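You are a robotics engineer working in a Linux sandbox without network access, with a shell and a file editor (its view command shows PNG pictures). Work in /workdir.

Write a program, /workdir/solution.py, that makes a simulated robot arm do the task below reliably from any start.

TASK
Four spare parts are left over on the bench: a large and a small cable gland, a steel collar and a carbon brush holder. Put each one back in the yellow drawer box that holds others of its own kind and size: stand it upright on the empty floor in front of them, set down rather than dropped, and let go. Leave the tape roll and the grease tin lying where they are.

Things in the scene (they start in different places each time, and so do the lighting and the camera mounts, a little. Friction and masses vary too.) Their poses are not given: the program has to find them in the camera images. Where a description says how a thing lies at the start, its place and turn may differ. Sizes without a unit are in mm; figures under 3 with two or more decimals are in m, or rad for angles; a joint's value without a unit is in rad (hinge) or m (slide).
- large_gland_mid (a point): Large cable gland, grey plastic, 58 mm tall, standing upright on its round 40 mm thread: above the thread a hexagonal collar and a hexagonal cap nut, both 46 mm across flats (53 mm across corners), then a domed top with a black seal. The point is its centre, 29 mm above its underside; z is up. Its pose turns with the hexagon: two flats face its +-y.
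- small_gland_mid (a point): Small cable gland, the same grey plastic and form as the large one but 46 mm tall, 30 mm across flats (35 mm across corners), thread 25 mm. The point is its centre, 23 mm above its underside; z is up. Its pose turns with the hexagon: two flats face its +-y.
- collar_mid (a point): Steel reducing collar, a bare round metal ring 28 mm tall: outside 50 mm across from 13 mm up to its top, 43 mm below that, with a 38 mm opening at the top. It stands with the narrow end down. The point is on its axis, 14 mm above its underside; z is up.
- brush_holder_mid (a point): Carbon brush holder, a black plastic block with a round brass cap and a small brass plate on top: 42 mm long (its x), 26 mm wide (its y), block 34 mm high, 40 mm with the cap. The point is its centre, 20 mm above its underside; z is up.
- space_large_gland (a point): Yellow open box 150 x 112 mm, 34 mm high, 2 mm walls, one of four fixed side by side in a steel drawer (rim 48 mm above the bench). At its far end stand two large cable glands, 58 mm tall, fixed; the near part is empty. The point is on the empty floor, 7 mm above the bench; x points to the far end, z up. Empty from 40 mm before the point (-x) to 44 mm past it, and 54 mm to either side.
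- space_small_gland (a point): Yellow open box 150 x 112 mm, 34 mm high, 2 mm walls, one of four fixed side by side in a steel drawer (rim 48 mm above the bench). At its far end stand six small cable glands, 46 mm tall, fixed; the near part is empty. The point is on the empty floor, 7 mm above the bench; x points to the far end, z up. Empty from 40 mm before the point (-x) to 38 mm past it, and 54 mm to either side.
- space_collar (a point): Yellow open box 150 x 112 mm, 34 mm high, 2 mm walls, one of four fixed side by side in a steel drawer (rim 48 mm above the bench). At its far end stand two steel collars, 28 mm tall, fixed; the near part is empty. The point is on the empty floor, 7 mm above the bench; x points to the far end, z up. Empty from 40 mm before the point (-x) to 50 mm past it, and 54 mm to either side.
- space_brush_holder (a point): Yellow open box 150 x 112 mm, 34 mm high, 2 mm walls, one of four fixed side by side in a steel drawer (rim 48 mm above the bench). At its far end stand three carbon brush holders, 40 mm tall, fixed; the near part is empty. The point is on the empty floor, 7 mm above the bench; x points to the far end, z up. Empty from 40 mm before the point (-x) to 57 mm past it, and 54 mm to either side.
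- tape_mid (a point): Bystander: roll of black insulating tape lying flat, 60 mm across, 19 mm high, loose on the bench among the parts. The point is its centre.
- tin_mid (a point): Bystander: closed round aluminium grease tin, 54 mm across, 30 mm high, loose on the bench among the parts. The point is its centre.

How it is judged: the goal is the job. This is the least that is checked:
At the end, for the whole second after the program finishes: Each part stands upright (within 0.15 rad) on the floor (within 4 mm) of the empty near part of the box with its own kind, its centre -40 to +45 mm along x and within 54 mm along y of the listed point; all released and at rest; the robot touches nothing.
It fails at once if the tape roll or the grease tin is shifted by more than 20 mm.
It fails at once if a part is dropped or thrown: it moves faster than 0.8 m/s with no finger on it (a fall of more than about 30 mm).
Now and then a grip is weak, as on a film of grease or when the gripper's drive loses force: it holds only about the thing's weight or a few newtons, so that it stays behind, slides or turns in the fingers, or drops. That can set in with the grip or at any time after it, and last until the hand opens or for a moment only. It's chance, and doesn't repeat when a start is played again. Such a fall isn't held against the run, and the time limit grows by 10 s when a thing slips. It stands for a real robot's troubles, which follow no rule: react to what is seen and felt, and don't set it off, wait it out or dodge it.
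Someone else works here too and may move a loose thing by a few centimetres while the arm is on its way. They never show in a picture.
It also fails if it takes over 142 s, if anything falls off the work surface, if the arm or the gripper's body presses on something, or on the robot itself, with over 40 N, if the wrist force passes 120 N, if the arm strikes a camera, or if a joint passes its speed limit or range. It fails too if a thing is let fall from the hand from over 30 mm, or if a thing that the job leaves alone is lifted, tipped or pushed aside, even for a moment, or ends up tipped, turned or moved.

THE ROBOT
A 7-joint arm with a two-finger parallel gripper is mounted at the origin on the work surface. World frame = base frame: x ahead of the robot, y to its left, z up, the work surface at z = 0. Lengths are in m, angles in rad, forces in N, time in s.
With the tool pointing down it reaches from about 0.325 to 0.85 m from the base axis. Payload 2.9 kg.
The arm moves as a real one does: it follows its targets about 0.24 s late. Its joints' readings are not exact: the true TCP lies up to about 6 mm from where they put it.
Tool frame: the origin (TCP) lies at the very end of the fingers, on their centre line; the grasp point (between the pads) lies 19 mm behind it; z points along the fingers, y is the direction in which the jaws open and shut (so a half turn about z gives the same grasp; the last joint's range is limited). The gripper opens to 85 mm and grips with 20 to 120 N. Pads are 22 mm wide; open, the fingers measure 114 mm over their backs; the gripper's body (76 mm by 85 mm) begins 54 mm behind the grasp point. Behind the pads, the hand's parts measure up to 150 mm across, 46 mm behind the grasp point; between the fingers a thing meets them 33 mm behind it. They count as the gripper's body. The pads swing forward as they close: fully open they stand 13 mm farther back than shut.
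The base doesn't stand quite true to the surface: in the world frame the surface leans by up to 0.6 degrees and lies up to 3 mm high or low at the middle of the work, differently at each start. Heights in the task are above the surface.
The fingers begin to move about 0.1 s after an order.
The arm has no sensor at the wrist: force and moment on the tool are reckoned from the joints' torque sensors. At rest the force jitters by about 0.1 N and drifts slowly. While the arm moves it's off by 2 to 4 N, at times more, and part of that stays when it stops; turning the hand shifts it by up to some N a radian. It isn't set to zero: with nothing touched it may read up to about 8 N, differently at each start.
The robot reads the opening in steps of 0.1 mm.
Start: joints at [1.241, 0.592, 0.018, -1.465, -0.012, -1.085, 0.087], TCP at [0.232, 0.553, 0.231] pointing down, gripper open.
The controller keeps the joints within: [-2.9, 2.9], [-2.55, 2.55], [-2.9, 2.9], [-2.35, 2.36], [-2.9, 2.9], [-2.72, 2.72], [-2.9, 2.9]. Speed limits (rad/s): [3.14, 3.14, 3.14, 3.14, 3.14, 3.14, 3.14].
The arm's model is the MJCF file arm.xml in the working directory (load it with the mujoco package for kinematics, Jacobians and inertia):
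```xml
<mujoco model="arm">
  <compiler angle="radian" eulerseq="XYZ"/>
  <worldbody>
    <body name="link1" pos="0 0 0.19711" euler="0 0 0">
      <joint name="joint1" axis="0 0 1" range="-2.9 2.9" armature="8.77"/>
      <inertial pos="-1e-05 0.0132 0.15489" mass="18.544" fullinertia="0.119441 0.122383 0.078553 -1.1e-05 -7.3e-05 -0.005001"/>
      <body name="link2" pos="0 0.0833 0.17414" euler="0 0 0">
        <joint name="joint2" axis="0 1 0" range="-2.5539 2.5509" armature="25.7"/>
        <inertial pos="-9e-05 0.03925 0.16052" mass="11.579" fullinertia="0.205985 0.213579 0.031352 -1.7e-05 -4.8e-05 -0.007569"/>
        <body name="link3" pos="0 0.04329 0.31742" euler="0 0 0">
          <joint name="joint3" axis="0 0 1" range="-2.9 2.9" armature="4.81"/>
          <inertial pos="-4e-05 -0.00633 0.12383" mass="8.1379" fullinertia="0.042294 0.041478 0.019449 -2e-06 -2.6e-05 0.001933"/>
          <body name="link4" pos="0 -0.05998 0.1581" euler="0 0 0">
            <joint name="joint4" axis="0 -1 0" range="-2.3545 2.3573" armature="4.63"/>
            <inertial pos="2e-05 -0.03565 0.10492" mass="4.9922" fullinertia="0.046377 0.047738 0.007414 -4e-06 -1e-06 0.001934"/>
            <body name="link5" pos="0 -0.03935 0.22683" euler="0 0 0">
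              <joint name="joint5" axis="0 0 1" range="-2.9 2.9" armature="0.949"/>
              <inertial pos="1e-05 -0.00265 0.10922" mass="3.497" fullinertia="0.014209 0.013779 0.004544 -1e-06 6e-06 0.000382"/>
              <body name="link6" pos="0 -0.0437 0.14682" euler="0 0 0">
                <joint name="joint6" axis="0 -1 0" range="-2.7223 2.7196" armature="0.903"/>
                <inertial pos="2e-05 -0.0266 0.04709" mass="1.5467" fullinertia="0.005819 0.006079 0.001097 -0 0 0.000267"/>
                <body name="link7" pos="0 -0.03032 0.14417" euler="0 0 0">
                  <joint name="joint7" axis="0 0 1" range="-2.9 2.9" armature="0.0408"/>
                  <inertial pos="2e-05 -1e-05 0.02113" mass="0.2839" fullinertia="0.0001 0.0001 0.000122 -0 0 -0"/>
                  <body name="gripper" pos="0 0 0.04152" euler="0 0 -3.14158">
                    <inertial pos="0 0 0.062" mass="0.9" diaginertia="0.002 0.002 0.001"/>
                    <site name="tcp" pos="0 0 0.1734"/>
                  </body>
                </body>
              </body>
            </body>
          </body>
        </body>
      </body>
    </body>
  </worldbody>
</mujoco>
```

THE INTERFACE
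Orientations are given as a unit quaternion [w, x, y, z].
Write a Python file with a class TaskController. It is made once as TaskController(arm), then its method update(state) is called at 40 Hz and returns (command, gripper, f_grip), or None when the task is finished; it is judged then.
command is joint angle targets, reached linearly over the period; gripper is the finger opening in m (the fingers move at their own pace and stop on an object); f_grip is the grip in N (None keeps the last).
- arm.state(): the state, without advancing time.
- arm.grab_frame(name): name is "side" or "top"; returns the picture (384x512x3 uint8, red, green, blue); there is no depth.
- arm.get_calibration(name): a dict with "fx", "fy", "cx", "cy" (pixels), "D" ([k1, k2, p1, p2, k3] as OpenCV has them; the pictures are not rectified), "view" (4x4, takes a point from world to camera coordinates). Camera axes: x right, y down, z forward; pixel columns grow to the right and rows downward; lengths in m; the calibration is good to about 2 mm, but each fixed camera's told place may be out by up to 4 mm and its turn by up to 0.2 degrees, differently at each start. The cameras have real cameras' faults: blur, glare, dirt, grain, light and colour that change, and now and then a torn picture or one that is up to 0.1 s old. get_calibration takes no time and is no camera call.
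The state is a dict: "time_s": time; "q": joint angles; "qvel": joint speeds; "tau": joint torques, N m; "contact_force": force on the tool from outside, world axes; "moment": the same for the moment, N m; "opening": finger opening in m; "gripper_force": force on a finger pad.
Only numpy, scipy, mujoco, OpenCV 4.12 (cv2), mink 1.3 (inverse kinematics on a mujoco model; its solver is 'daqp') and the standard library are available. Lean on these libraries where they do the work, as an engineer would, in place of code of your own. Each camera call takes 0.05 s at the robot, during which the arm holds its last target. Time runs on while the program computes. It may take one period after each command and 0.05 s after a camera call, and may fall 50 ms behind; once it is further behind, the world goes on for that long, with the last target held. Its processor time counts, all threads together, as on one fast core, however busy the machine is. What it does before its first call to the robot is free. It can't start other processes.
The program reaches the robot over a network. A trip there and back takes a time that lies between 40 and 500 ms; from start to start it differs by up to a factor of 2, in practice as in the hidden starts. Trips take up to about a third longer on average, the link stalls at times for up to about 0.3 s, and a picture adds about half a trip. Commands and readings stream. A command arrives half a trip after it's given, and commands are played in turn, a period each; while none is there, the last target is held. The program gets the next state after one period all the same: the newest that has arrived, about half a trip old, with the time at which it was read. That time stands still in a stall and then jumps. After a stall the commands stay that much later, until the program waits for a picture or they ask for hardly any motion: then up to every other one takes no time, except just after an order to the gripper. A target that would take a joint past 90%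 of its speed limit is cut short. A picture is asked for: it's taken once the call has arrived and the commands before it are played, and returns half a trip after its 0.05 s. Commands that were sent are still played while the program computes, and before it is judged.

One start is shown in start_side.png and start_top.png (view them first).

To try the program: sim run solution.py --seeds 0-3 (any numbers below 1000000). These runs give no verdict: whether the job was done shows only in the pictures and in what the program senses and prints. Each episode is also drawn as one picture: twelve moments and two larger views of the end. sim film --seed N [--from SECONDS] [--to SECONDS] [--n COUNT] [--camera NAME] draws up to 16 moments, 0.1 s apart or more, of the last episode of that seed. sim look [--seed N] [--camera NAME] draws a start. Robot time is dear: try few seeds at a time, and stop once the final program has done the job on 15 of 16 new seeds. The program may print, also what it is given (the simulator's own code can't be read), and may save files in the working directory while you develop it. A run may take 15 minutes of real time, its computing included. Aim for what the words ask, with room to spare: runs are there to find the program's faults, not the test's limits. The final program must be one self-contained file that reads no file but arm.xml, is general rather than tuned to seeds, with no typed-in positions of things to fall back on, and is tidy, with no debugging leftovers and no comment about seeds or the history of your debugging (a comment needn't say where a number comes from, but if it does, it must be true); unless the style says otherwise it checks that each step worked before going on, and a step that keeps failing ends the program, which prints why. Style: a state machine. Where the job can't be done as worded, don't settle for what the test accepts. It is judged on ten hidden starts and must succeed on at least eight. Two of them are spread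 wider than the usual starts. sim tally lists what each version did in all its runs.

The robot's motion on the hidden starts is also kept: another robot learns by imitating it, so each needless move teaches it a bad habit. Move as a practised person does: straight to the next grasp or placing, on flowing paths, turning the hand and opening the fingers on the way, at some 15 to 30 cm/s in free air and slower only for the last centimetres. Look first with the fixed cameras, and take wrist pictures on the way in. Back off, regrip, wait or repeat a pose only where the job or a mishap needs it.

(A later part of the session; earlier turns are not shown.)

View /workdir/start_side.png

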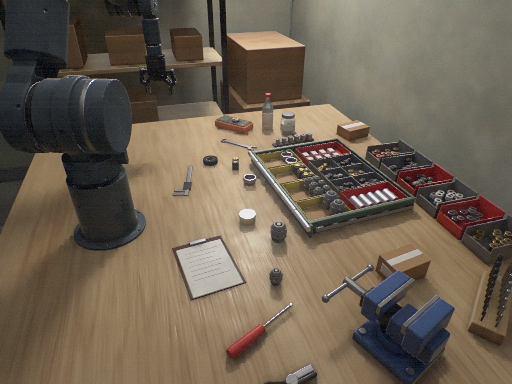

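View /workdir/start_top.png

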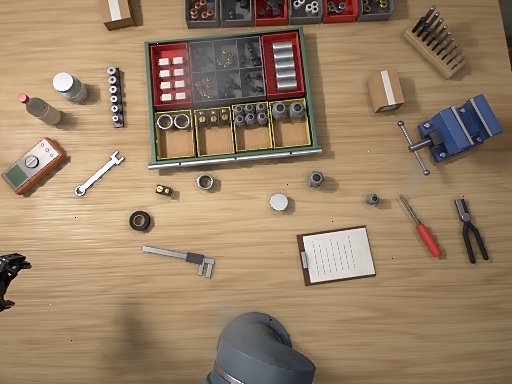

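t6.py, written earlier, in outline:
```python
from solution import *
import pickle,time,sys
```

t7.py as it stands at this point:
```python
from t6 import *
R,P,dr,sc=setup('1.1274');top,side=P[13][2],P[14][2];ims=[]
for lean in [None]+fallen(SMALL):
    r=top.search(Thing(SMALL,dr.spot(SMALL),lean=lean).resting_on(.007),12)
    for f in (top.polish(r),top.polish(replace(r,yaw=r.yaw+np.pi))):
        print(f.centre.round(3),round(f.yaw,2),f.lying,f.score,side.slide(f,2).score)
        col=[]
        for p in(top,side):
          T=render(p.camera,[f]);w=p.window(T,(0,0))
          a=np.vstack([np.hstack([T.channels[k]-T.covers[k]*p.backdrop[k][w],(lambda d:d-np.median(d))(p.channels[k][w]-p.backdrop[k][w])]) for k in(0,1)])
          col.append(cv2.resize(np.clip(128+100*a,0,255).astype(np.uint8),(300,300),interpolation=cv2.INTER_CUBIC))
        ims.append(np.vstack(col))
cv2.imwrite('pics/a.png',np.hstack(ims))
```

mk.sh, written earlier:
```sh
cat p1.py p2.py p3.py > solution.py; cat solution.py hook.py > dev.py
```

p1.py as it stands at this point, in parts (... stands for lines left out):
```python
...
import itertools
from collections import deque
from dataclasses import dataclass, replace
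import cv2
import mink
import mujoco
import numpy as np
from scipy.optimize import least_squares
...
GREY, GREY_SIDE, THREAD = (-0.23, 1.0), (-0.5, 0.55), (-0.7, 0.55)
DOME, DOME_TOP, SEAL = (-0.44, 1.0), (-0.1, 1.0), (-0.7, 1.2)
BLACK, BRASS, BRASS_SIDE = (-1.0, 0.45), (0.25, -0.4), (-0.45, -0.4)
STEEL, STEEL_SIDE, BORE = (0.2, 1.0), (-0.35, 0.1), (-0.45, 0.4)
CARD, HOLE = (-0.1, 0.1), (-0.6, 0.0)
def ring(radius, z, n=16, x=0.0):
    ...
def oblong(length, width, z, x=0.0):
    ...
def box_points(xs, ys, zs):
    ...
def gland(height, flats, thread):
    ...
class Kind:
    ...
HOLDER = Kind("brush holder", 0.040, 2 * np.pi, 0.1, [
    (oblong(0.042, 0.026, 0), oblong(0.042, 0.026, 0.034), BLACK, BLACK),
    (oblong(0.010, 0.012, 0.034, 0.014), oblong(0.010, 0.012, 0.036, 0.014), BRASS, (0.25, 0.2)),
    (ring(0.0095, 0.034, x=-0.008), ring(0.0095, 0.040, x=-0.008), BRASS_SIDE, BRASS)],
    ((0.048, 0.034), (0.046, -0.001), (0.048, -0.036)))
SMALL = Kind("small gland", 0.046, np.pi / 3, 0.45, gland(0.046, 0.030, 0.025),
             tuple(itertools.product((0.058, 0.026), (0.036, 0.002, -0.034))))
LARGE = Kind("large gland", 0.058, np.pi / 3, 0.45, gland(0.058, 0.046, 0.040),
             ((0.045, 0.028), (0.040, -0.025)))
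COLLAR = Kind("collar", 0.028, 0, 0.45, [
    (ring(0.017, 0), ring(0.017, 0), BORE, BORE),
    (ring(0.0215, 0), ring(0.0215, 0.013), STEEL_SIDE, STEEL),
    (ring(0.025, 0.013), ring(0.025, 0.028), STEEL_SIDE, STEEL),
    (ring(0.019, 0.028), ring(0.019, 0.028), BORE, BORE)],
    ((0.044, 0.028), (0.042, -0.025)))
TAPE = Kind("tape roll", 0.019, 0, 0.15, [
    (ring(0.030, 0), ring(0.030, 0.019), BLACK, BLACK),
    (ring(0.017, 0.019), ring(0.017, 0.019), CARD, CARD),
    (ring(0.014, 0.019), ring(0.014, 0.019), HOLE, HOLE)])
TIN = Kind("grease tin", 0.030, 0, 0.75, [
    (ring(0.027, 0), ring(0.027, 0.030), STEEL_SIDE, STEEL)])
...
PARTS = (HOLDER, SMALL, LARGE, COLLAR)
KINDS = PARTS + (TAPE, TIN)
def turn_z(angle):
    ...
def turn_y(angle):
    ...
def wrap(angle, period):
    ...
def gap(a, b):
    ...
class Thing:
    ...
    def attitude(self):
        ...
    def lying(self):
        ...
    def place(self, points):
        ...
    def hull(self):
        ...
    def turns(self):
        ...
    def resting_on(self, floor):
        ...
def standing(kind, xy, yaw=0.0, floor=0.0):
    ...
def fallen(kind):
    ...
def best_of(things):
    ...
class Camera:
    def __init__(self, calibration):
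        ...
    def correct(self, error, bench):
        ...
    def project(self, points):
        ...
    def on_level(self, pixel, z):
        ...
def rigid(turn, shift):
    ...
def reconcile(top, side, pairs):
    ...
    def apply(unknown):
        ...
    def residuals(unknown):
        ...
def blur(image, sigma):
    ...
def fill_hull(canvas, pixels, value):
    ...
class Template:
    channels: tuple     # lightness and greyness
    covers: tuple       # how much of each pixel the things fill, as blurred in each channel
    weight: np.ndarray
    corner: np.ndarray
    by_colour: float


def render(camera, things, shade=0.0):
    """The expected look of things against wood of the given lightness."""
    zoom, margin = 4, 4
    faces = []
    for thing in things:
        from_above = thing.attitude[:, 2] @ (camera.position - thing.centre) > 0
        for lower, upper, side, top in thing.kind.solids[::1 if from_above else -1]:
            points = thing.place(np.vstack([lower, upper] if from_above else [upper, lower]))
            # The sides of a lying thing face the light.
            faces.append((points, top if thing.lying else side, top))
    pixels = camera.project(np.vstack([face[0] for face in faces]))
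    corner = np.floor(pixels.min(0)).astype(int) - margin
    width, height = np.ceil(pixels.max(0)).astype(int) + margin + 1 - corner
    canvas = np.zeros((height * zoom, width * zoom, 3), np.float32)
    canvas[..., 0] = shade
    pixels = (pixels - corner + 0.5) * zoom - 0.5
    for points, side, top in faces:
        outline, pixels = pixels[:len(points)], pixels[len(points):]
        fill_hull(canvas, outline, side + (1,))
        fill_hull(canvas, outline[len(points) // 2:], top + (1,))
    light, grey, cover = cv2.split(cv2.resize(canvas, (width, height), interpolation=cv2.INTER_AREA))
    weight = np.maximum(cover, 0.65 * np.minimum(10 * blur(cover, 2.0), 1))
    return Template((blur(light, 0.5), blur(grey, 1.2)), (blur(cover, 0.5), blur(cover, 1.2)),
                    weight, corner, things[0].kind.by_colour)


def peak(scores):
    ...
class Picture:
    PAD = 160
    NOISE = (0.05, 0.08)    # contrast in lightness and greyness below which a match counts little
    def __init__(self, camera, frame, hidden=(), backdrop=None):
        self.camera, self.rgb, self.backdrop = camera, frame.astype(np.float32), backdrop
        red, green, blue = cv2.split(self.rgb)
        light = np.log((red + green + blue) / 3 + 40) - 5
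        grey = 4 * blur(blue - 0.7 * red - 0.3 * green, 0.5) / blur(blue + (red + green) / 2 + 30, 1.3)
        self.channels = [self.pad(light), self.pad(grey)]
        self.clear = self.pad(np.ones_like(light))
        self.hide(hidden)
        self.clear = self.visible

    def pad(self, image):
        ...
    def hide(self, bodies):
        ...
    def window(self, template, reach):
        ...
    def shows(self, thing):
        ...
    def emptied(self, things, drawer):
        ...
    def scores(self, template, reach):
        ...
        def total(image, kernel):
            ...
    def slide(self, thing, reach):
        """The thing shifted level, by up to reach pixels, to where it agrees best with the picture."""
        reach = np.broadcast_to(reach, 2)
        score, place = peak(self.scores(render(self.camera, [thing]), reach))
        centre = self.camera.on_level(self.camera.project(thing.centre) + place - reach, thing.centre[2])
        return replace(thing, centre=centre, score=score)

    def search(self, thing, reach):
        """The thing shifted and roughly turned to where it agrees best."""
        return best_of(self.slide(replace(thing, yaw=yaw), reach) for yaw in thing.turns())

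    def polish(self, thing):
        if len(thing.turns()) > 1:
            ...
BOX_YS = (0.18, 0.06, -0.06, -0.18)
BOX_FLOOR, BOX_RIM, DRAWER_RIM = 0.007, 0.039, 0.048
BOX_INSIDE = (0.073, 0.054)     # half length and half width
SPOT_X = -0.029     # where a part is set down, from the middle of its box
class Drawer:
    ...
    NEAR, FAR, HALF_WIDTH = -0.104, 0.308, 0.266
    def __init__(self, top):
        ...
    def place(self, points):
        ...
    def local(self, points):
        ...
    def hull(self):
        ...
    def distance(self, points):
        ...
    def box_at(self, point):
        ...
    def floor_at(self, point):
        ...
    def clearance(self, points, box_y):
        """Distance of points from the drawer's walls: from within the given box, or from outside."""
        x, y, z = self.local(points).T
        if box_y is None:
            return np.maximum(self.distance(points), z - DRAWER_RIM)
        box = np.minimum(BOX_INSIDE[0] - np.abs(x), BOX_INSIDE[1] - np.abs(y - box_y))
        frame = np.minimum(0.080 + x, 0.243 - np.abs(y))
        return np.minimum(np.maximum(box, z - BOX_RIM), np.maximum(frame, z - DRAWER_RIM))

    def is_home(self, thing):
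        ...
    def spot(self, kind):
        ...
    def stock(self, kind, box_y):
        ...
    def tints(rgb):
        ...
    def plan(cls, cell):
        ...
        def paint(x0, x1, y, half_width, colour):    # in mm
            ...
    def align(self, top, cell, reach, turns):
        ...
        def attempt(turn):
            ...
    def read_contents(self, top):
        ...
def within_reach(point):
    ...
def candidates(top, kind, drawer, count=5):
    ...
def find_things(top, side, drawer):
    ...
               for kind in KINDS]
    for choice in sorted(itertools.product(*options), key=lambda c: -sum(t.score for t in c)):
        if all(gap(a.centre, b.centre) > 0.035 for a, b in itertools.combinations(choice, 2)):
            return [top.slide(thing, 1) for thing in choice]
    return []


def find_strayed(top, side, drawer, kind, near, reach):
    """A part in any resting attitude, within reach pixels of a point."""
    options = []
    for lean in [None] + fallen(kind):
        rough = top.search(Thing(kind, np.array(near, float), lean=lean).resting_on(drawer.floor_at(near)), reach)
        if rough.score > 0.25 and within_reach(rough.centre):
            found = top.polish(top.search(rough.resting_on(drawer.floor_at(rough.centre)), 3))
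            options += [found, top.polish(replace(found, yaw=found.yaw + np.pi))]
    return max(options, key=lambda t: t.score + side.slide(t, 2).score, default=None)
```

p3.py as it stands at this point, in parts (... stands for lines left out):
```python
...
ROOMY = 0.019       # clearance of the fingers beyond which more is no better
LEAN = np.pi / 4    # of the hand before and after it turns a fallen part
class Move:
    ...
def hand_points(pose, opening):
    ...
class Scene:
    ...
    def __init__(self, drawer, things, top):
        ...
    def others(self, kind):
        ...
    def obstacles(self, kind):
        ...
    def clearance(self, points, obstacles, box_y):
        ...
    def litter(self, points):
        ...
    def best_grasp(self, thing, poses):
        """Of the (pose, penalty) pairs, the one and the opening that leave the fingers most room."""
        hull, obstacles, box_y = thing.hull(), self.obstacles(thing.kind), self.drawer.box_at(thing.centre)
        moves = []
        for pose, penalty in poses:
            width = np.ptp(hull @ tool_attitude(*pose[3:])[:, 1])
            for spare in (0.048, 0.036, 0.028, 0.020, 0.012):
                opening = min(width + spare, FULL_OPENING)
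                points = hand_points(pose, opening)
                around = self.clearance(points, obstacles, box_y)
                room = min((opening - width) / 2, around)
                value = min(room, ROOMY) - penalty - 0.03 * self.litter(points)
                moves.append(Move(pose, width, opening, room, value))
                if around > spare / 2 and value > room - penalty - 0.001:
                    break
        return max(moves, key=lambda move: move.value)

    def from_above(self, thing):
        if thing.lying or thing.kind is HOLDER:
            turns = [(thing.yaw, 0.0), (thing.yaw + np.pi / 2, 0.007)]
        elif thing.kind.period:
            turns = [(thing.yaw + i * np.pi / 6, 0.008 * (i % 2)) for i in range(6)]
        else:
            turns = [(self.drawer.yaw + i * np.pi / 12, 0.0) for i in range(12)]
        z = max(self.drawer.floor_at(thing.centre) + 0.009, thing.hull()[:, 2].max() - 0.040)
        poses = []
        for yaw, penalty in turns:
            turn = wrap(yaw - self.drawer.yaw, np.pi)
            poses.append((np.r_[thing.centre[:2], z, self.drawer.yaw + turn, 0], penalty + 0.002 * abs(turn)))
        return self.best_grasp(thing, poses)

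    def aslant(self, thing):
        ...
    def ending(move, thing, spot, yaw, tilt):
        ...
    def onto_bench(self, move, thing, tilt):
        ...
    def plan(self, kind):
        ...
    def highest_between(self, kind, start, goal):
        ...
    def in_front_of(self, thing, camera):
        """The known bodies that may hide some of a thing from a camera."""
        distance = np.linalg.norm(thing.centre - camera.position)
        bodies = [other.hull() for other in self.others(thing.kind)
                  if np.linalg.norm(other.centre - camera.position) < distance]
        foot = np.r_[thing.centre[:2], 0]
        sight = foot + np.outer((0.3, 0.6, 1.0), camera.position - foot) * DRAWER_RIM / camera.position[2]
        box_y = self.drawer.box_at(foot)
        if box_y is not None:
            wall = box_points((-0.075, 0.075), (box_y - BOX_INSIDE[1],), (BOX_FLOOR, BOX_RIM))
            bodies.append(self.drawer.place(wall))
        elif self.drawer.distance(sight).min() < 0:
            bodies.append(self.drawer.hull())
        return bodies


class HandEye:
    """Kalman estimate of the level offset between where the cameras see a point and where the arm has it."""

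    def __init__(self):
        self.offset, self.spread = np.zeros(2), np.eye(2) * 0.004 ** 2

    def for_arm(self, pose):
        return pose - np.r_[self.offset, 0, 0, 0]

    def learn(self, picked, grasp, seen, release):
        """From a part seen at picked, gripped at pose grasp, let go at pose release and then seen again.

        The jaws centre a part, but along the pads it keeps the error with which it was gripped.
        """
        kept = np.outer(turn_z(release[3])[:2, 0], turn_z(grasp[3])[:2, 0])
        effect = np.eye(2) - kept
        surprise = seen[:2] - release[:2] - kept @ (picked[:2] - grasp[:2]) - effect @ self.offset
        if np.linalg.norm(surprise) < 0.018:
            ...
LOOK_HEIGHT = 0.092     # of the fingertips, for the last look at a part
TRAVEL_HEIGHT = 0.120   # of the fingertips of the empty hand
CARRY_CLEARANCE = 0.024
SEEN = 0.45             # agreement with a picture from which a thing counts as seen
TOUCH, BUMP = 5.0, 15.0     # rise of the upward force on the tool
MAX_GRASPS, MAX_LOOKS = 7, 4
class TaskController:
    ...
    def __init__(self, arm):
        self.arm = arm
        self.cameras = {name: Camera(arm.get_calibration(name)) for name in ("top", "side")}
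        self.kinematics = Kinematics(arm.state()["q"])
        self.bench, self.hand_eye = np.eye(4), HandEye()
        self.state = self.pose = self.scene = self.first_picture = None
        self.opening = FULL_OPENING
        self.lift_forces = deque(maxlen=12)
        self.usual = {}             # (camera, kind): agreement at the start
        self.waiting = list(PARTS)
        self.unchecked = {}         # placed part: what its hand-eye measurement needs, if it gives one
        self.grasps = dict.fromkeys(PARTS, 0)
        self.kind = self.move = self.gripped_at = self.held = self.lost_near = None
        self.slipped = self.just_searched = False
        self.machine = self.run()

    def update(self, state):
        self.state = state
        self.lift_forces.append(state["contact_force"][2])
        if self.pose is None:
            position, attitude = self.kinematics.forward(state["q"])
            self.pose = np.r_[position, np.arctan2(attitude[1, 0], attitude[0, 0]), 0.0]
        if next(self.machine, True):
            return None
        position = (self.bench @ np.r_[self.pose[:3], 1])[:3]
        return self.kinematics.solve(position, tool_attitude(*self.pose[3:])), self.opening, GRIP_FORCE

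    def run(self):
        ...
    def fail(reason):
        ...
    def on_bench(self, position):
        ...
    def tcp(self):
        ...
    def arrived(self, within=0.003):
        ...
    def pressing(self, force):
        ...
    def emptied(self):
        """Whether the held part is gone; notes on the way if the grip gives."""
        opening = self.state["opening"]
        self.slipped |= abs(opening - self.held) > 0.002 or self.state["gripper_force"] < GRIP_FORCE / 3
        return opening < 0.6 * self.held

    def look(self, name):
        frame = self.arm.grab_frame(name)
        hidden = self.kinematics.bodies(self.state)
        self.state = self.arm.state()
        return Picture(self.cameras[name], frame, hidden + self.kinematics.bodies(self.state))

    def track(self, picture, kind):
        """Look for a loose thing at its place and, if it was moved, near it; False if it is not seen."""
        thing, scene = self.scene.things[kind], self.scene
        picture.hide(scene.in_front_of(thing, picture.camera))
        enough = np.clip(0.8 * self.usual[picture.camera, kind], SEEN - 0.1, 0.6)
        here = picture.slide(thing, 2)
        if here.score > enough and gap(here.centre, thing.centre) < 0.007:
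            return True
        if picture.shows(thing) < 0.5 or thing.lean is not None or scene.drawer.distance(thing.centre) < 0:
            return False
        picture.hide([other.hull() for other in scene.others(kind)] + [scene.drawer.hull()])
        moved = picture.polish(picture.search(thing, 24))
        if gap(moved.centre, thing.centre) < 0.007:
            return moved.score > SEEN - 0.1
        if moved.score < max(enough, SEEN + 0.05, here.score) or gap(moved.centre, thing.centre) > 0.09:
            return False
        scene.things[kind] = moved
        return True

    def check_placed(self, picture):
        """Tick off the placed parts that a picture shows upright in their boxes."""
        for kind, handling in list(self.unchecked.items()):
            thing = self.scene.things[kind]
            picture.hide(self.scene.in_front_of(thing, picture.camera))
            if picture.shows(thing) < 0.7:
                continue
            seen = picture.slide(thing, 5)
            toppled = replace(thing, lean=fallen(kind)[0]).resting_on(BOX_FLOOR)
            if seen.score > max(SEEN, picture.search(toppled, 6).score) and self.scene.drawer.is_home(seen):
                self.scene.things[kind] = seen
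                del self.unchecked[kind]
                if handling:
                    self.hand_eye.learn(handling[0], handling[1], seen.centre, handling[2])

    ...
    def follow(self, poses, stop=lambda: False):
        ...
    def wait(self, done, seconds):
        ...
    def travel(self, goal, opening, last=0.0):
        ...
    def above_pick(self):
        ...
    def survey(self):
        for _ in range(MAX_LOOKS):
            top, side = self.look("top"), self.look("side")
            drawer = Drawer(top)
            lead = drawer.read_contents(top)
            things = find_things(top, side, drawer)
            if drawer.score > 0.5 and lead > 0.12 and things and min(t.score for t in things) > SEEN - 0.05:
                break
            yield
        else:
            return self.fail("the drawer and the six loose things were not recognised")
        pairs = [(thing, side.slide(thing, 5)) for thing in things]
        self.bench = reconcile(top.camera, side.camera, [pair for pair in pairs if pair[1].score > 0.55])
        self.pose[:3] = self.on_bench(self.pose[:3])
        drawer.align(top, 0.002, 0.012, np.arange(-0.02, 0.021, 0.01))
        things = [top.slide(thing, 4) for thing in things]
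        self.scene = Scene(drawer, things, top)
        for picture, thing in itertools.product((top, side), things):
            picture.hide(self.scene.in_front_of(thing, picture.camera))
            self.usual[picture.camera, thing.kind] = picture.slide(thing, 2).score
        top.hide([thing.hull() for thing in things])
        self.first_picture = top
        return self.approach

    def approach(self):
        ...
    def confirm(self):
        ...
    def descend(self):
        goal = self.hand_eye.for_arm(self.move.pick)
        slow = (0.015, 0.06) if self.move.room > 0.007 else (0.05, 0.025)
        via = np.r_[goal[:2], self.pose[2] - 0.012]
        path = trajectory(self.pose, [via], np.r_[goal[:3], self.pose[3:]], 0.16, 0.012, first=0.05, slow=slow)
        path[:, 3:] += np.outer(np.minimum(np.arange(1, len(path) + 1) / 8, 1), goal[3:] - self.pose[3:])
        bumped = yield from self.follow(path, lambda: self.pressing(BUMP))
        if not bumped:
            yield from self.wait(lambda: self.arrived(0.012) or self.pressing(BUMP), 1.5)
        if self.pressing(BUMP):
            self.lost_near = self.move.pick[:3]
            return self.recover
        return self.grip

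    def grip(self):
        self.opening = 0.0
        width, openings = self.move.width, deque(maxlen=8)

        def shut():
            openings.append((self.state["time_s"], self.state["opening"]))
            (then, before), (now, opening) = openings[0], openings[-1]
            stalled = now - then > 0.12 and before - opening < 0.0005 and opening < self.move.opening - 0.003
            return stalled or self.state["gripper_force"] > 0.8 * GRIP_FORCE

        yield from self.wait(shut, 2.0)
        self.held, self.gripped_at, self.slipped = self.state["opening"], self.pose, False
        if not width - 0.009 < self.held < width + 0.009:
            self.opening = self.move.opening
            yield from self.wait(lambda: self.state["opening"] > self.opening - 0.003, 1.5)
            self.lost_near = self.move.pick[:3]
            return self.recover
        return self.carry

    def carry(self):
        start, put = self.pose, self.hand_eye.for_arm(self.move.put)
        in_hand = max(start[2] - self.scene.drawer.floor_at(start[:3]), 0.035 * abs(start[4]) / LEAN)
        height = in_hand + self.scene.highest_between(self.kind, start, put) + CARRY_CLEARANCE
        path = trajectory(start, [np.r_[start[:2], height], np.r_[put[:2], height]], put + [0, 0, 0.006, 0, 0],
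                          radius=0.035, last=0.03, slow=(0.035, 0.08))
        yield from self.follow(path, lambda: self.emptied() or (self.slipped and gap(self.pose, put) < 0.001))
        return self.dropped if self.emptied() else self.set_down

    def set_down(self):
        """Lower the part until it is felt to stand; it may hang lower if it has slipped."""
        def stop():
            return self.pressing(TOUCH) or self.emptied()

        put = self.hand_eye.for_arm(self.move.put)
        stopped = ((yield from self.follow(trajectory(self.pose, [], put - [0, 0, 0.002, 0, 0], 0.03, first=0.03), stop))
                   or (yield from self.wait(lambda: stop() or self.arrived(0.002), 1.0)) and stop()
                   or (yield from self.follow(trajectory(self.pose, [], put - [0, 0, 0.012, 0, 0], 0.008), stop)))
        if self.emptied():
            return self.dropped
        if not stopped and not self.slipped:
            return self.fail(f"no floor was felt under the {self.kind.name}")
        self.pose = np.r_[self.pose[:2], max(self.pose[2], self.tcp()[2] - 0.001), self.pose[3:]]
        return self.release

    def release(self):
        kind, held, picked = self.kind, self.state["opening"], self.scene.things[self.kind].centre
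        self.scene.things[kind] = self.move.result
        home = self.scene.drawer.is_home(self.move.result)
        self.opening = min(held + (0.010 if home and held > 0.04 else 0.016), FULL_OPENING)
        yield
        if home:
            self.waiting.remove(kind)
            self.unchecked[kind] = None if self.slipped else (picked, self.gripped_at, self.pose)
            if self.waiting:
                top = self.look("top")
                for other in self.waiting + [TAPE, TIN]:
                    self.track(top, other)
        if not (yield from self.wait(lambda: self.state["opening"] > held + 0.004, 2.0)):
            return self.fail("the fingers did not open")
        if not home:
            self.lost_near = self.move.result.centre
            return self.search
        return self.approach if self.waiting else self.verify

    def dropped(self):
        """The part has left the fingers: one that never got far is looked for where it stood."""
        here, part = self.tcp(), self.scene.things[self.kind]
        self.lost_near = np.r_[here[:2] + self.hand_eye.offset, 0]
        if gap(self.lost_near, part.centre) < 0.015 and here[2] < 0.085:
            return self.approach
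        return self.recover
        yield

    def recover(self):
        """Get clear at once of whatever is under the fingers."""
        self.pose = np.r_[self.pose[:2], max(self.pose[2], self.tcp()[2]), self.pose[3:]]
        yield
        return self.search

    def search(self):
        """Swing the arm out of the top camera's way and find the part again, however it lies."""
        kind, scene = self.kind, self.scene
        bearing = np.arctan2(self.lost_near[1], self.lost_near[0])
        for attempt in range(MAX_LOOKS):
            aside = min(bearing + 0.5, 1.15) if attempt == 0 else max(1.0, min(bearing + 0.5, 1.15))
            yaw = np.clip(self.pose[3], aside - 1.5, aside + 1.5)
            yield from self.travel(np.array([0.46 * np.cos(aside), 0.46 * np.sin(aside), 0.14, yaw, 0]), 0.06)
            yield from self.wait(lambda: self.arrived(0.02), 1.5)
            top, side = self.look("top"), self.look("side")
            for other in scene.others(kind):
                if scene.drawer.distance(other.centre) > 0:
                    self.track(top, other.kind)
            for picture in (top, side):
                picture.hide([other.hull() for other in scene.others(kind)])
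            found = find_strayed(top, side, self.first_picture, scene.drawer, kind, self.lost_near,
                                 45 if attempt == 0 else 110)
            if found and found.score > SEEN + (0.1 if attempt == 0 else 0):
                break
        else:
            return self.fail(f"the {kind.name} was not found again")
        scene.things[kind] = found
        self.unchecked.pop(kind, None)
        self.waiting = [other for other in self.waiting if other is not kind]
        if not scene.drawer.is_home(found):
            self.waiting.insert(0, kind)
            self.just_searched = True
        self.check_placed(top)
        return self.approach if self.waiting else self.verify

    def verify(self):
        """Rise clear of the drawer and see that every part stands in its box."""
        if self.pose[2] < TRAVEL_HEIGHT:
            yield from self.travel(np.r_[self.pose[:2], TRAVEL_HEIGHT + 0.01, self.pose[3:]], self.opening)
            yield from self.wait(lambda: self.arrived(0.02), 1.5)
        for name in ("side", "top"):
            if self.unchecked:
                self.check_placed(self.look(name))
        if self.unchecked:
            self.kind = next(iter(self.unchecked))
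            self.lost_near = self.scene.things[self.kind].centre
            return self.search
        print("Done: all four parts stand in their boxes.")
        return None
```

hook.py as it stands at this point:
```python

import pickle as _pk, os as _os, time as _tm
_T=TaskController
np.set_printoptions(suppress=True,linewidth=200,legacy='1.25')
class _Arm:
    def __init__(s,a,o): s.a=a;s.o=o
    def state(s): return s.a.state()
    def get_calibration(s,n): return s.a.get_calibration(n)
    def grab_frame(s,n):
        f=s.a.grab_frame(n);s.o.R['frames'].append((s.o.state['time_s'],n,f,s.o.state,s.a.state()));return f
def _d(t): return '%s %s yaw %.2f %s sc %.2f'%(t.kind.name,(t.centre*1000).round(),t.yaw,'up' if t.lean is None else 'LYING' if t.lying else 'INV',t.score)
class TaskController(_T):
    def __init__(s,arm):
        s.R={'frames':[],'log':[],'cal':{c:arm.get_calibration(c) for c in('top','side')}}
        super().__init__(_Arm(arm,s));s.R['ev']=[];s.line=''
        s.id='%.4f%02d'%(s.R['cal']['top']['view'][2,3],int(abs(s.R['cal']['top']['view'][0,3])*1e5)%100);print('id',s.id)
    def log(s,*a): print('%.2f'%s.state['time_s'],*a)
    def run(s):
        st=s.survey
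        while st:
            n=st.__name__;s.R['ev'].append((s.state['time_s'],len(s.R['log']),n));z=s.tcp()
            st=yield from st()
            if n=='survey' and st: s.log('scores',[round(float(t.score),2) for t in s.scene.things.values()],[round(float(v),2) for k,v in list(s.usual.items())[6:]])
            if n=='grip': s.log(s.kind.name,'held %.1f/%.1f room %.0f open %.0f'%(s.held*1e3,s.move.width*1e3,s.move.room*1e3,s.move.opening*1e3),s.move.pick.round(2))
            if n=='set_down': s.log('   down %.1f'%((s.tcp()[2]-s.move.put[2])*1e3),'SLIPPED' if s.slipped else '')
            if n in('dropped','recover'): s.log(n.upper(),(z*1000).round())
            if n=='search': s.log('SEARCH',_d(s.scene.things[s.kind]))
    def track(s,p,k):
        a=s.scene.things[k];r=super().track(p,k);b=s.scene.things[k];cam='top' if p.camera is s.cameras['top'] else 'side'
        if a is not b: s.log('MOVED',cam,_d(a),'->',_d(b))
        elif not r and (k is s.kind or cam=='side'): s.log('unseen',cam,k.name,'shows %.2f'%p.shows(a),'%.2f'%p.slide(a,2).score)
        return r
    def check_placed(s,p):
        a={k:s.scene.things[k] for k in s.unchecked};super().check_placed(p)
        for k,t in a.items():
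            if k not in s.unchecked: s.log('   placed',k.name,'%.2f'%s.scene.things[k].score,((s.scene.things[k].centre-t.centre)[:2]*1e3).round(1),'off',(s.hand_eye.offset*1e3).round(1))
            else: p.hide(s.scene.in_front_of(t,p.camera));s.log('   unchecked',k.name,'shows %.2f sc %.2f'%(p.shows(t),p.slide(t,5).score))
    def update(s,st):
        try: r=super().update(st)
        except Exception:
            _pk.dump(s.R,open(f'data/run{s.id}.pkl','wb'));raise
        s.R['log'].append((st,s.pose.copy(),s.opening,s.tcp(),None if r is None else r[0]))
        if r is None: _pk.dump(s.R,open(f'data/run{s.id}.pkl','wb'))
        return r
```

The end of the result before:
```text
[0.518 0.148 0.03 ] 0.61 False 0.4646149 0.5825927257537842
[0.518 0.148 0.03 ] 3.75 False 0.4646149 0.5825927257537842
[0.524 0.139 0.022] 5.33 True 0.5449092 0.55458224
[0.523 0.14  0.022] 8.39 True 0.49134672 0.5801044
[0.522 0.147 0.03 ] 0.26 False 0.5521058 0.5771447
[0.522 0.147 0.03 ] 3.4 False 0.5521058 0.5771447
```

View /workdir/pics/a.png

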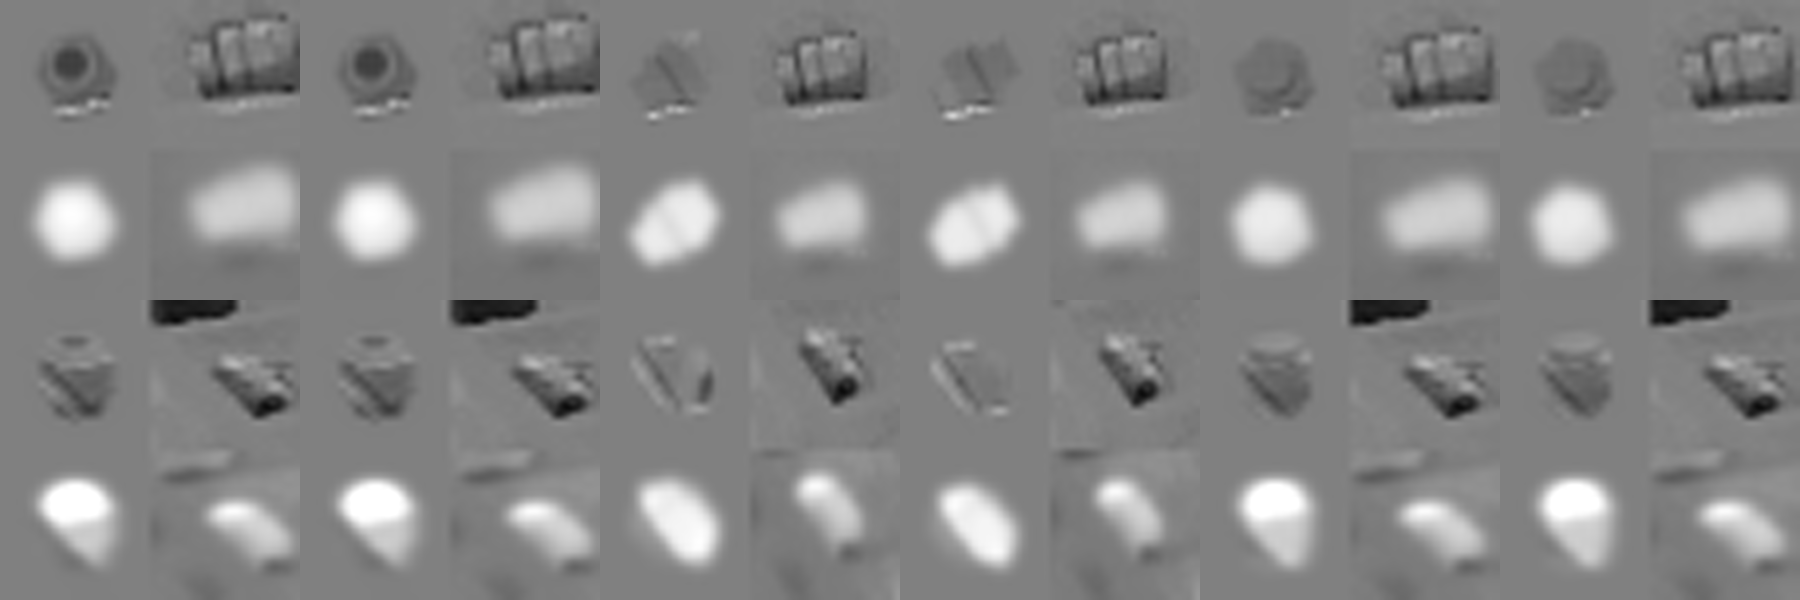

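```bash
cd /workdir; python3 - <<'E'
s=open('p1.py').read()
def rep(a,b):
    global s
    assert a in s,a
    s=s.replace(a,b)
a=s.index("def render(");b=s.index("def peak(")
s=s[:a]+'''def faces(thing, eye):
    """The convex patches (points, look) that make up a thing as seen from eye, in drawing order."""
    top_first = thing.attitude[:, 2] @ (eye - thing.centre) < 0
    for lower, upper, side, top in thing.kind.solids[::-1 if top_first else 1]:
        lower, upper = thing.place(lower), thing.place(upper)
        yield np.vstack([lower, upper]), side
        if thing.lying:     # its sides are lit as far as they face up
            along = np.roll(lower, -1, axis=0) - lower
            normals = np.cross(along, thing.attitude[:, 2]) / np.linalg.norm(along, axis=1)[:, None]
            for i in np.flatnonzero((normals[:, 2] > 0.3) & (normals @ (eye - thing.centre) > 0)):
                ends = [i, (i + 1) % len(lower)]
                yield np.vstack([lower[ends], upper[ends]]), side + np.subtract(LIT.get(side, top), side) * normals[i, 2]
        yield (lower if top_first else upper), (side if thing.lying else top)


def render(camera, things, shade=0.0, halo=2.0):
    """The expected look of things against wood of the given lightness, with halo pixels of it around them."""
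    zoom, margin = 4, round(2 * halo)
    patches = [face for thing in things for face in faces(thing, camera.position)]
    pixels = camera.project(np.vstack([points for points, _ in patches]))
    corner = np.floor(pixels.min(0)).astype(int) - margin
    width, height = np.ceil(pixels.max(0)).astype(int) + margin + 1 - corner
    canvas = np.zeros((height * zoom, width * zoom, 3), np.float32)
    canvas[..., 0] = shade
    pixels = (pixels - corner + 0.5) * zoom - 0.5
    for points, look in patches:
        fill_hull(canvas, pixels[:len(points)], (*look, 1))
        pixels = pixels[len(points):]
    light, grey, cover = cv2.split(cv2.resize(canvas, (width, height), interpolation=cv2.INTER_AREA))
    weight = np.maximum(cover, 0.65 * np.minimum(10 * blur(cover, halo), 1))
    return Template((blur(light, 0.5), blur(grey, 1.2)), (blur(cover, 0.5), blur(cover, 1.2)),
                    weight, corner, things[0].kind.by_colour)


'''+s[b:]
rep("LIT.get(side, top)","top")
rep("peak(self.scores(render(self.camera, [thing]), reach))","peak(self.scores(render(self.camera, [thing], halo=self.halo), reach))")
rep("        red, green, blue = cv2.split(self.rgb)\n","        self.halo = 2.0\n        red, green, blue = cv2.split(self.rgb)\n")
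s=s[:s.index("def find_strayed")].rstrip()+"\n\n"
open('p1.py','w').write(s)

s=open('p3.py').read()
rep('''            wall = box_points((-0.075, 0.075), (box_y - BOX_INSIDE[1],), (BOX_FLOOR, BOX_RIM))
            bodies.append(self.drawer.place(wall))
''','''            length, width = BOX_INSIDE
            nearer = box_y + width * np.sign(self.drawer.local(camera.position)[1] - box_y)
            walls = (box_points((-length, length), (nearer,), (BOX_FLOOR, BOX_RIM)),
                     box_points((-length,), (box_y - width, box_y + width), (BOX_FLOOR, BOX_RIM)),
                     box_points((Drawer.NEAR, FRAME_INSIDE[0]), (box_y - 0.1, box_y + 0.1), (0, DRAWER_RIM)))
            bodies += [self.drawer.place(wall) for wall in walls]
''')
rep('''        return bodies

''','''        return bodies

    def find_strayed(self, top, side, kind, near, reach):
        """A part in any resting attitude, within reach pixels of a point; scored on both pictures."""
        others, options = [other.hull() for other in self.others(kind)], []
        top.halo = side.halo = 3.5
        for lean in [None] + fallen(kind):
            top.hide(others)
            rough = top.search(Thing(kind, np.array(near, float), lean=lean).resting_on(0.0), reach)
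            if rough.score < 0.25 or not within_reach(rough.centre):
                continue
            rough = rough.resting_on(self.drawer.floor_at(rough.centre))
            for picture in (top, side):
                picture.hide(others + self.in_front_of(rough, picture.camera))
            found = top.polish(top.search(rough, 3))
            for option in (found, top.polish(replace(found, yaw=found.yaw + np.pi))):
                share = 0.5 * min(side.shows(option) / 0.6, 1)
                options.append(replace(option, score=(1 - share) * option.score + share * side.slide(option, 2).score))
        return best_of(options) if options else None

''')
rep('''            for picture in (top, side):
                picture.hide([other.hull() for other in scene.others(kind)])
            found = find_strayed(top, side, self.first_picture, scene.drawer, kind, self.lost_near,
                                 45 if attempt == 0 else 110)
''','''            found = scene.find_strayed(top, side, kind, self.lost_near, 45 if attempt == 0 else 110)
''')
rep("self.state = self.pose = self.scene = self.first_picture = None","self.state = self.pose = self.scene = None\n        self.backdrops = {}")
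rep("hidden + self.kinematics.bodies(self.state))","hidden + self.kinematics.bodies(self.state),\n                       self.backdrops.get(name))")
rep('''        for picture, thing in itertools.product((top, side), things):
            picture.hide(self.scene.in_front_of(thing, picture.camera))
            self.usual[picture.camera, thing.kind] = picture.slide(thing, 2).score
        top.hide([thing.hull() for thing in things])
        self.first_picture = top
''','''        for name, picture in (("top", top), ("side", side)):
            self.backdrops[name] = picture.backdrop = picture.emptied(things, drawer)
            for thing in things:
                picture.hide(self.scene.in_front_of(thing, picture.camera))
                self.usual[picture.camera, thing.kind] = picture.slide(thing, 2).score
''')
rep("picture.hide([other.hull() for other in scene.others(kind)] + [scene.drawer.hull()])","picture.hide([other.hull() for other in scene.others(kind)] + scene.in_front_of(thing, picture.camera))")
# placed check
rep("if picture.shows(thing) < 0.7:","if picture.shows(thing) < 0.6:")
rep("if seen.score > max(SEEN, picture.search(toppled, 6).score) and self.scene.drawer.is_home(seen):","if (seen.score > SEEN + 0.1 and self.scene.drawer.is_home(seen)\n                    and seen.score > picture.search(toppled, 6).score - 0.02):")
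# widths
rep('''            width = np.ptp(hull @ tool_attitude(*pose[3:])[:, 1])
''','''            width = np.ptp(hull @ tool_attitude(*pose[3:])[:, 1])
            if thing.kind in (SMALL, LARGE) and not thing.lying:    # the turn of a hexagon is only roughly seen
                width = 2 * gap(hull.T, thing.centre).max()
''')
rep("0.008 * (i % 2)","0.004 * (i % 2)")
rep("width - 0.009 < self.held < width + 0.009","width - 0.010 < self.held < width + 0.006")
# weak grip
rep('''self.state["gripper_force"] < GRIP_FORCE / 3''','''self.state["gripper_force"] < 0.7 * GRIP_FORCE''')
rep('''        return self.kinematics.solve(position, tool_attitude(*self.pose[3:])), self.opening, GRIP_FORCE''','''        force = 2 * GRIP_FORCE if self.slipped and self.opening == 0 else GRIP_FORCE
        return self.kinematics.solve(position, tool_attitude(*self.pose[3:])), self.opening, force''')
rep("        self.opening = 0.0\n        width","        self.opening, self.slipped = 0.0, False\n        width")
rep('self.held, self.gripped_at, self.slipped = self.state["opening"], self.pose, False','self.held, self.gripped_at = self.state["opening"], self.pose')
a=s.index("    def set_down");b=s.index("    def release")
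s=s[:a]+'''    def set_down(self):
        """Lower the part until it is felt to stand. In a weak grip it may hang lower, and yields unfelt."""
        def stop():
            return self.pressing(TOUCH) or self.emptied()

        put = self.hand_eye.for_arm(self.move.put)
        yield from self.follow(trajectory(self.pose, [], put - [0, 0, 0.002, 0, 0], 0.03, first=0.03), stop)
        yield from self.wait(lambda: stop() or self.arrived(0.002), 1.0)
        if not stop() and not self.slipped:
            yield from self.follow(trajectory(self.pose, [], put - [0, 0, 0.012, 0, 0], 0.008),
                                   lambda: stop() or self.slipped)
        if self.emptied():
            return self.recover
        if not stop() and not self.slipped:
            self.slipped = True
        self.pose = np.r_[self.pose[:2], max(self.pose[2], self.tcp()[2] - 0.001), self.pose[3:]]
        return self.release

'''+s[b:]
rep('''        if not stop() and not self.slipped:
            self.slipped = True
''','')
rep('''            if self.waiting:
                top = self.look("top")
''','''            if self.waiting:
                top = self.look("top")
                self.check_placed(top, besides=kind)
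''')
rep("def check_placed(self, picture):","def check_placed(self, picture, besides=None):")
rep("if picture.shows(thing) < 0.6:\n                continue","if kind is besides or picture.shows(thing) < 0.6:\n                continue")
rep('''        yield from self.wait(shut, 2.0)''','''        if self.unchecked:
            yield
            self.check_placed(self.look("top"))
        yield from self.wait(shut, 2.0)''')
a=s.index("    def dropped");b=s.index("    def search")
s=s[:a]+'''    def recover(self):
        """Stop going down at once. A part that never got far is looked for where it stood."""
        here, part = self.tcp(), self.scene.things[self.kind]
        self.lost_near = np.r_[here[:2] + self.hand_eye.offset, 0]
        stayed = self.opening == 0 and gap(self.lost_near, part.centre) < 0.015 and here[2] < 0.085
        self.pose = np.r_[self.pose[:2], max(self.pose[2], here[2]), self.pose[3:]]
        yield
        return self.approach if stayed else self.search

'''+s[b:]
rep("self.dropped if","self.recover if")
s=s.replace("            self.lost_near = self.move.pick[:3]\n","")
open('p3.py','w').write(s)
s=open('p1.py').read()
rep("SPOT_X =","FRAME_INSIDE = (-0.080, 0.243)  # x of the front, and half width\nSPOT_X =")
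rep("np.minimum(0.080 + x, 0.243 - np.abs(y))","np.minimum(x - FRAME_INSIDE[0], FRAME_INSIDE[1] - np.abs(y))")
open('p1.py','w').write(s)
s=open('hook.py').read()
rep("def check_placed(s,p):","def check_placed(s,p,besides=None):");rep("super().check_placed(p)","super().check_placed(p,besides)")
rep("else: p.hide(s.scene.in_front_of(t,p.camera));s.log(","else: p.hide(s.scene.in_front_of(t,p.camera));k is not besides and p.shows(t)>.5 and s.log(")
rep("'SLIPPED' if s.slipped else ''","'SLIPPED F %.0f'%s.state['gripper_force'] if s.slipped else ''")
rep("s.log(n.upper(),(z*1000).round())","s.log(n.upper(),(z*1000).round(),'minF',min(l[0]['gripper_force'] for l in s.R['log'][-14:-10]))")
rep("s.move.pick.round(2))","s.move.pick.round(2),'->',s.move.put.round(2))")
rep("if n=='search': s.log('SEARCH',_d(s.scene.things[s.kind]))","if n=='search': s.log('SEARCH',_d(s.scene.things[s.kind]),'frame',len(s.R['frames'])-2)")
open('hook.py','w').write(s)
E
cat > drop.py <<'E'

_U=TaskController
class TaskController(_U):
    done=None;n=0
    def update(s,st):
        r=super().update(st)
        if s.done is None: s.done=set();s.rng=np.random.default_rng(int(float(s.id)*1e6));s.f=s.rng.uniform(.02,.2)
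        if r and s.R['ev'] and s.R['ev'][-1][2]=='carry' and s.kind not in s.done and s.kind in DROPS and gap(s.pose,s.move.pick)>min(s.f,.7*gap(s.move.put,s.move.pick)):
            s.done.add(s.kind);s.n=9;s.f=s.rng.uniform(.04,.2);s.log('TEST DROP')
        if s.n and r: s.n-=1;return r[0],s.held+.008,r[2]
        return r
DROPS=PARTS
E
sh mk.sh; cat dev.py drop.py > devdrop.py; cat > t7.py <<'E'
from t6 import *
R,P,dr,sc=setup('1.1274');top,side=P[13][2],P[14][2]
for k in(HOLDER,COLLAR): sc.things[k]=top.search(standing(k,dr.spot(k),0,.007),5)
for r in(45,110):
    t0=time.time();f=sc.find_strayed(top,side,SMALL,dr.spot(SMALL),r);print(f.centre,f.yaw,f.lying,f.score,time.time()-t0)
E
python3 t7.py; sim run devdrop.py --seeds 4-5
```

```text
[0.52715304 0.13943882 0.022     ] 4.956481850763988 True 0.7209321 0.32794642448425293
[ 0.4411784  -0.15656933  0.015     ] 0.18879896004957075 True 0.6518403 0.4700446128845215
seed 4: ran (103.72 s, 6.11 s of it while the program computed)
  peaks (forces smoothed over 0.04 s; joint_speed as a share of its limit): {'wrist_N': 71.29, 'joint_speed': 0.88}
  printed:
    id 1.132696
    0.36 scores [0.74, 0.82, 0.83, 0.73, 0.9, 0.9] [0.78, 0.82, 0.79, 0.82, 0.84, 0.87]
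    6.53 brush holder held 25.5/26.0 room 24 open 74 [ 0.44 -0.23  0.01  1.03  0.  ] -> [ 0.64  0.23  0.02 -0.08  0.  ]
    7.47 TEST DROP
    8.07 RECOVER [511. -78.  86.] minF 0.0
    9.77 SEARCH brush holder [500. -65.  21.] yaw 8.31 LYING sc 0.82 frame 3
    13.22 large gland held 52.0/53.1 room 16 open 85 [ 0.5   0.15  0.02 -0.55  0.  ] -> [ 0.62 -0.    0.02 -0.08  0.  ]
    14.12 TEST DROP
    14.77    down 65.8 SLIPPED F 0
    14.79 RECOVER [605.  22.  91.] minF 0.0
    19.21 SEARCH large gland [420.  34.  23.] yaw 0.19 LYING sc 0.72 frame 8
    23.59 small gland held 32.8/34.6 room 15 open 83 [ 0.47  0.01  0.01 -0.26  0.  ] -> [ 0.61 -0.12  0.02 -0.08  0.  ]
    24.39 RECOVER [466.   4.  56.] minF 1.7913311161100864
    26.98 small gland held 32.8/34.6 room 15 open 83 [ 0.47  0.01  0.01 -0.26  0.  ] -> [ 0.61 -0.12  0.02 -0.08  0.  ]
    27.76 TEST DROP
    28.37 RECOVER [563. -78.  83.] minF 0.0
    30.64 SEARCH small gland [538. -67.  15.] yaw 7.66 LYING sc 0.66 frame 12
    32.71 unseen side brush holder shows 0.93 0.63
    34.15 collar held 47.2/49.9 room 18 open 85 [ 0.45 -0.09  0.01 -0.08  0.  ] -> [ 0.63  0.11  0.02 -0.08  0.  ]
    35.00 TEST DROP
    35.83 RECOVER [553.  19.  83.] minF 0.0
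    38.12 SEARCH collar [517.  23.  14.] yaw 3.14 INV sc 0.67 frame 15
    40.10 unseen side collar shows 0.86 0.59
    40.10 unseen side brush holder shows 1.00 0.64
    41.54 collar held 44.6/49.9 room 9 open 70 [ 0.52  0.02  0.01 -0.08  0.  ] -> [ 0.43  0.15  0.01 -1.31  0.  ]
    44.24    down 1.6 
    46.85 SEARCH collar [429. 151.  14.] yaw 3.14 INV sc 0.69 frame 18
    50.16 collar held 42.5/49.6 room 18 open 85 [ 0.43  0.15  0.02 -1.31 -0.79] -> [ 0.43  0.21  0.03 -1.12  0.79]
    52.90    down 8.0 
    55.57 SEARCH collar [423. 205.  25.] yaw 2.23 LYING sc 0.64 frame 21
    58.73 collar held 47.4/50.0 room 17 open 85 [ 0.42  0.21  0.03 -0.91 -0.79] -> [ 0.4   0.24  0.02 -1.03  0.79]
    61.46    down 9.5 
    64.18 SEARCH collar [395. 242.  14.] yaw 3.14 up sc 0.74 frame 24
    67.43 collar held 48.0/49.1 room 18 open 85 [0.4  0.24 0.01 0.18 0.  ] -> [ 0.63  0.11  0.02 -0.08  0.  ]
    70.16    down 0.8 
    72.50    placed collar 0.68 [0.5 4. ] off [0.4 3. ]
    72.50 unseen side brush holder shows 1.00 0.67
    73.92 large gland held 51.8/53.1 room 8 open 73 [0.42 0.03 0.01 0.19 0.  ] -> [0.43 0.06 0.01 1.71 0.  ]
    76.84    down 1.1 
    79.98 SEARCH large gland [428.  61.  23.] yaw 1.71 LYING sc 0.81 frame 29
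    83.38 unseen side brush holder shows 1.00 0.67
    84.78 large gland held 51.6/53.1 room 16 open 85 [ 0.43  0.05  0.02 -1.44 -0.79] -> [ 0.43  0.13  0.02 -1.3   0.79]
    88.62    down 7.0 SLIPPED F 77
    91.31 SEARCH large gland [428. 116.  29.] yaw 0.61 up sc 0.82 frame 32
    94.57 large gland held 51.8/53.1 room 16 open 85 [ 0.43  0.12  0.02 -0.44  0.  ] -> [ 0.62 -0.    0.02 -0.08  0.  ]
    97.17    down 0.6 
    99.06    unchecked large gland shows 0.76 sc 0.67
    99.06 unseen side brush holder shows 1.00 0.68
    99.40 unseen top brush holder shows 0.00 0.00
    101.33    placed large gland 0.73 [ 0.4 -0.2] off [0.5 3. ]
    101.33 SEARCH brush holder [499. -71.  21.] yaw 2.28 LYING sc 0.81 frame 38
    Stopped: there is no room to grip the brush holder.
seed 5: ran (119.6 s, 6.82 s of it while the program computed)
  peaks (forces smoothed over 0.04 s; joint_speed as a share of its limit): {'wrist_N': 55.19, 'joint_speed': 0.9}
  printed:
    id 1.118945
    0.29 scores [0.75, 0.79, 0.72, 0.76, 0.85, 0.81] [0.8, 0.5, 0.68, 0.42, 0.77, 0.48]
    5.55 brush holder held 25.5/26.0 room 18 open 62 [ 0.42 -0.05  0.01 -0.26  0.  ] -> [ 0.6   0.07  0.02 -0.05  0.  ]
    6.33 TEST DROP
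    6.90 RECOVER [522.  16.  82.] minF 0.0
    8.75 SEARCH brush holder [478.  24.  13.] yaw 3.70 LYING sc 0.70 frame 3
    13.58 small gland held 32.7/34.6 room 24 open 83 [ 0.39 -0.31  0.01  0.44  0.  ] -> [ 0.59 -0.05  0.02 -0.05  0.  ]
    14.63 TEST DROP
    15.23 RECOVER [ 508. -157.   95.] minF 0.0
    17.12 SEARCH small gland [ 495. -184.   15.] yaw 1.09 LYING sc 0.58 frame 6
    20.53 collar held 48.0/49.9 room 18 open 85 [ 0.4   0.35  0.01 -0.05  0.  ] -> [ 0.58 -0.17  0.02 -0.05  0.  ]
    21.27 TEST DROP
    21.92 RECOVER [440. 223.  82.] minF 0.0
    23.99 SEARCH collar [415. 317.  14.] yaw 0.00 up sc 0.69 frame 9
    26.96 collar held 48.0/49.9 room 18 open 85 [ 0.41  0.32  0.01 -0.05  0.  ] -> [ 0.58 -0.17  0.02 -0.05  0.  ]
    30.59    down -0.3 
    32.43    placed collar 0.80 [2.5 5.6] off [0.2 4.6]
    32.43 unseen side small gland shows 1.00 0.62
    33.85 large gland held 51.7/53.1 room 16 open 85 [ 0.46 -0.14  0.02 -0.4   0.  ] -> [ 0.6   0.19  0.02 -0.05  0.  ]
    34.76 TEST DROP
    35.51 RECOVER [529.  21.  94.] minF 0.0
    39.46 SEARCH large gland [ 344. -119.   23.] yaw 7.81 LYING sc 0.68 frame 16
    43.89 large gland held 54.1/53.1 room 16 open 85 [ 0.34 -0.12  0.01 -1.62  0.  ] -> [ 0.37 -0.12  0.01 -1.88  0.  ]
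    45.83    down 1.3 
    48.36 SEARCH large gland [ 372. -120.   23.] yaw 7.50 LYING sc 0.71 frame 19
    51.29 unseen side small gland shows 1.00 0.58
    52.62 large gland held 53.9/53.1 room 16 open 85 [ 0.37 -0.13  0.02  1.21  0.79] -> [ 0.37 -0.08  0.02  1.33 -0.79]
    55.76    down 1.6 
    58.42 SEARCH large gland [373. -98.  29.] yaw 3.51 INV sc 0.67 frame 22
    60.35 unseen side small gland shows 1.00 0.59
    61.67 large gland held 51.8/53.1 room 16 open 85 [ 0.37 -0.1   0.02  1.41  0.79] -> [ 0.37 -0.08  0.02  1.33 -0.79]
    64.99    down -1.0 
    67.53 SEARCH large gland [366. -91.  23.] yaw 1.23 LYING sc 0.70 frame 25
    70.77 large gland held 52.8/53.1 room 16 open 85 [ 0.36 -0.1   0.02  1.23  0.79] -> [ 0.37 -0.08  0.02  1.33 -0.79]
    73.67    down 1.3 
    76.43 SEARCH large gland [371. -96.  29.] yaw 0.06 up sc 0.74 frame 28
    78.49 unseen side small gland shows 1.00 0.57
    79.87 large gland held 51.7/53.1 room 16 open 85 [ 0.37 -0.1   0.02  0.06  0.  ] -> [ 0.6   0.19  0.02 -0.05  0.  ]
    82.89    down 2.7 
    84.92 unseen side brush holder shows 1.00 0.61
    85.08 unseen top brush holder shows 0.00 -0.00
    87.01    placed large gland 0.74 [-0.7 -0.6] off [0.2 4.3]
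    87.01 SEARCH brush holder [478.  24.  13.] yaw 3.73 LYING sc 0.69 frame 34
    89.42 unseen side brush holder shows 1.00 0.62
    92.25 brush holder held 40.9/42.0 room 3 open 54 [0.48 0.02 0.01 0.59 0.  ] -> [ 0.4  -0.06  0.01  1.42  0.  ]
    94.76    down 0.8 
    97.67 SEARCH brush holder [402. -37.  13.] yaw 1.40 LYING sc 0.81 frame 37
    101.19 brush holder held 40.9/42.0 room 15 open 85 [ 0.4  -0.03  0.02  1.4   0.79] -> [ 0.4  -0.06  0.02  1.42 -0.79]
    105.52    down 2.8 SLIPPED F 73
    108.11 SEARCH brush holder [399. -58.  20.] yaw 2.95 up sc 0.76 frame 40
    110.78 unseen side small gland shows 1.00 0.59
    112.24 brush holder held 25.5/26.0 room 24 open 74 [ 0.4  -0.06  0.01 -0.19  0.  ] -> [ 0.6   0.07  0.02 -0.05  0.  ]
    112.94 RECOVER [395. -62.  46.] minF 3.1628185138106346
    113.89 unseen side small gland shows 1.00 0.59
    115.34 brush holder held 25.3/26.0 room 24 open 74 [ 0.4  -0.06  0.01 -0.19  0.  ] -> [ 0.6   0.07  0.02 -0.05  0.  ]
    117.89    down 1.9 
    Stopped: there is no room to grip the small gland.
seed 4 drawn, picture: /workdir/pics/film_14_4.png
seed 5 drawn, picture: /workdir/pics/film_14_5.png
2 run
```

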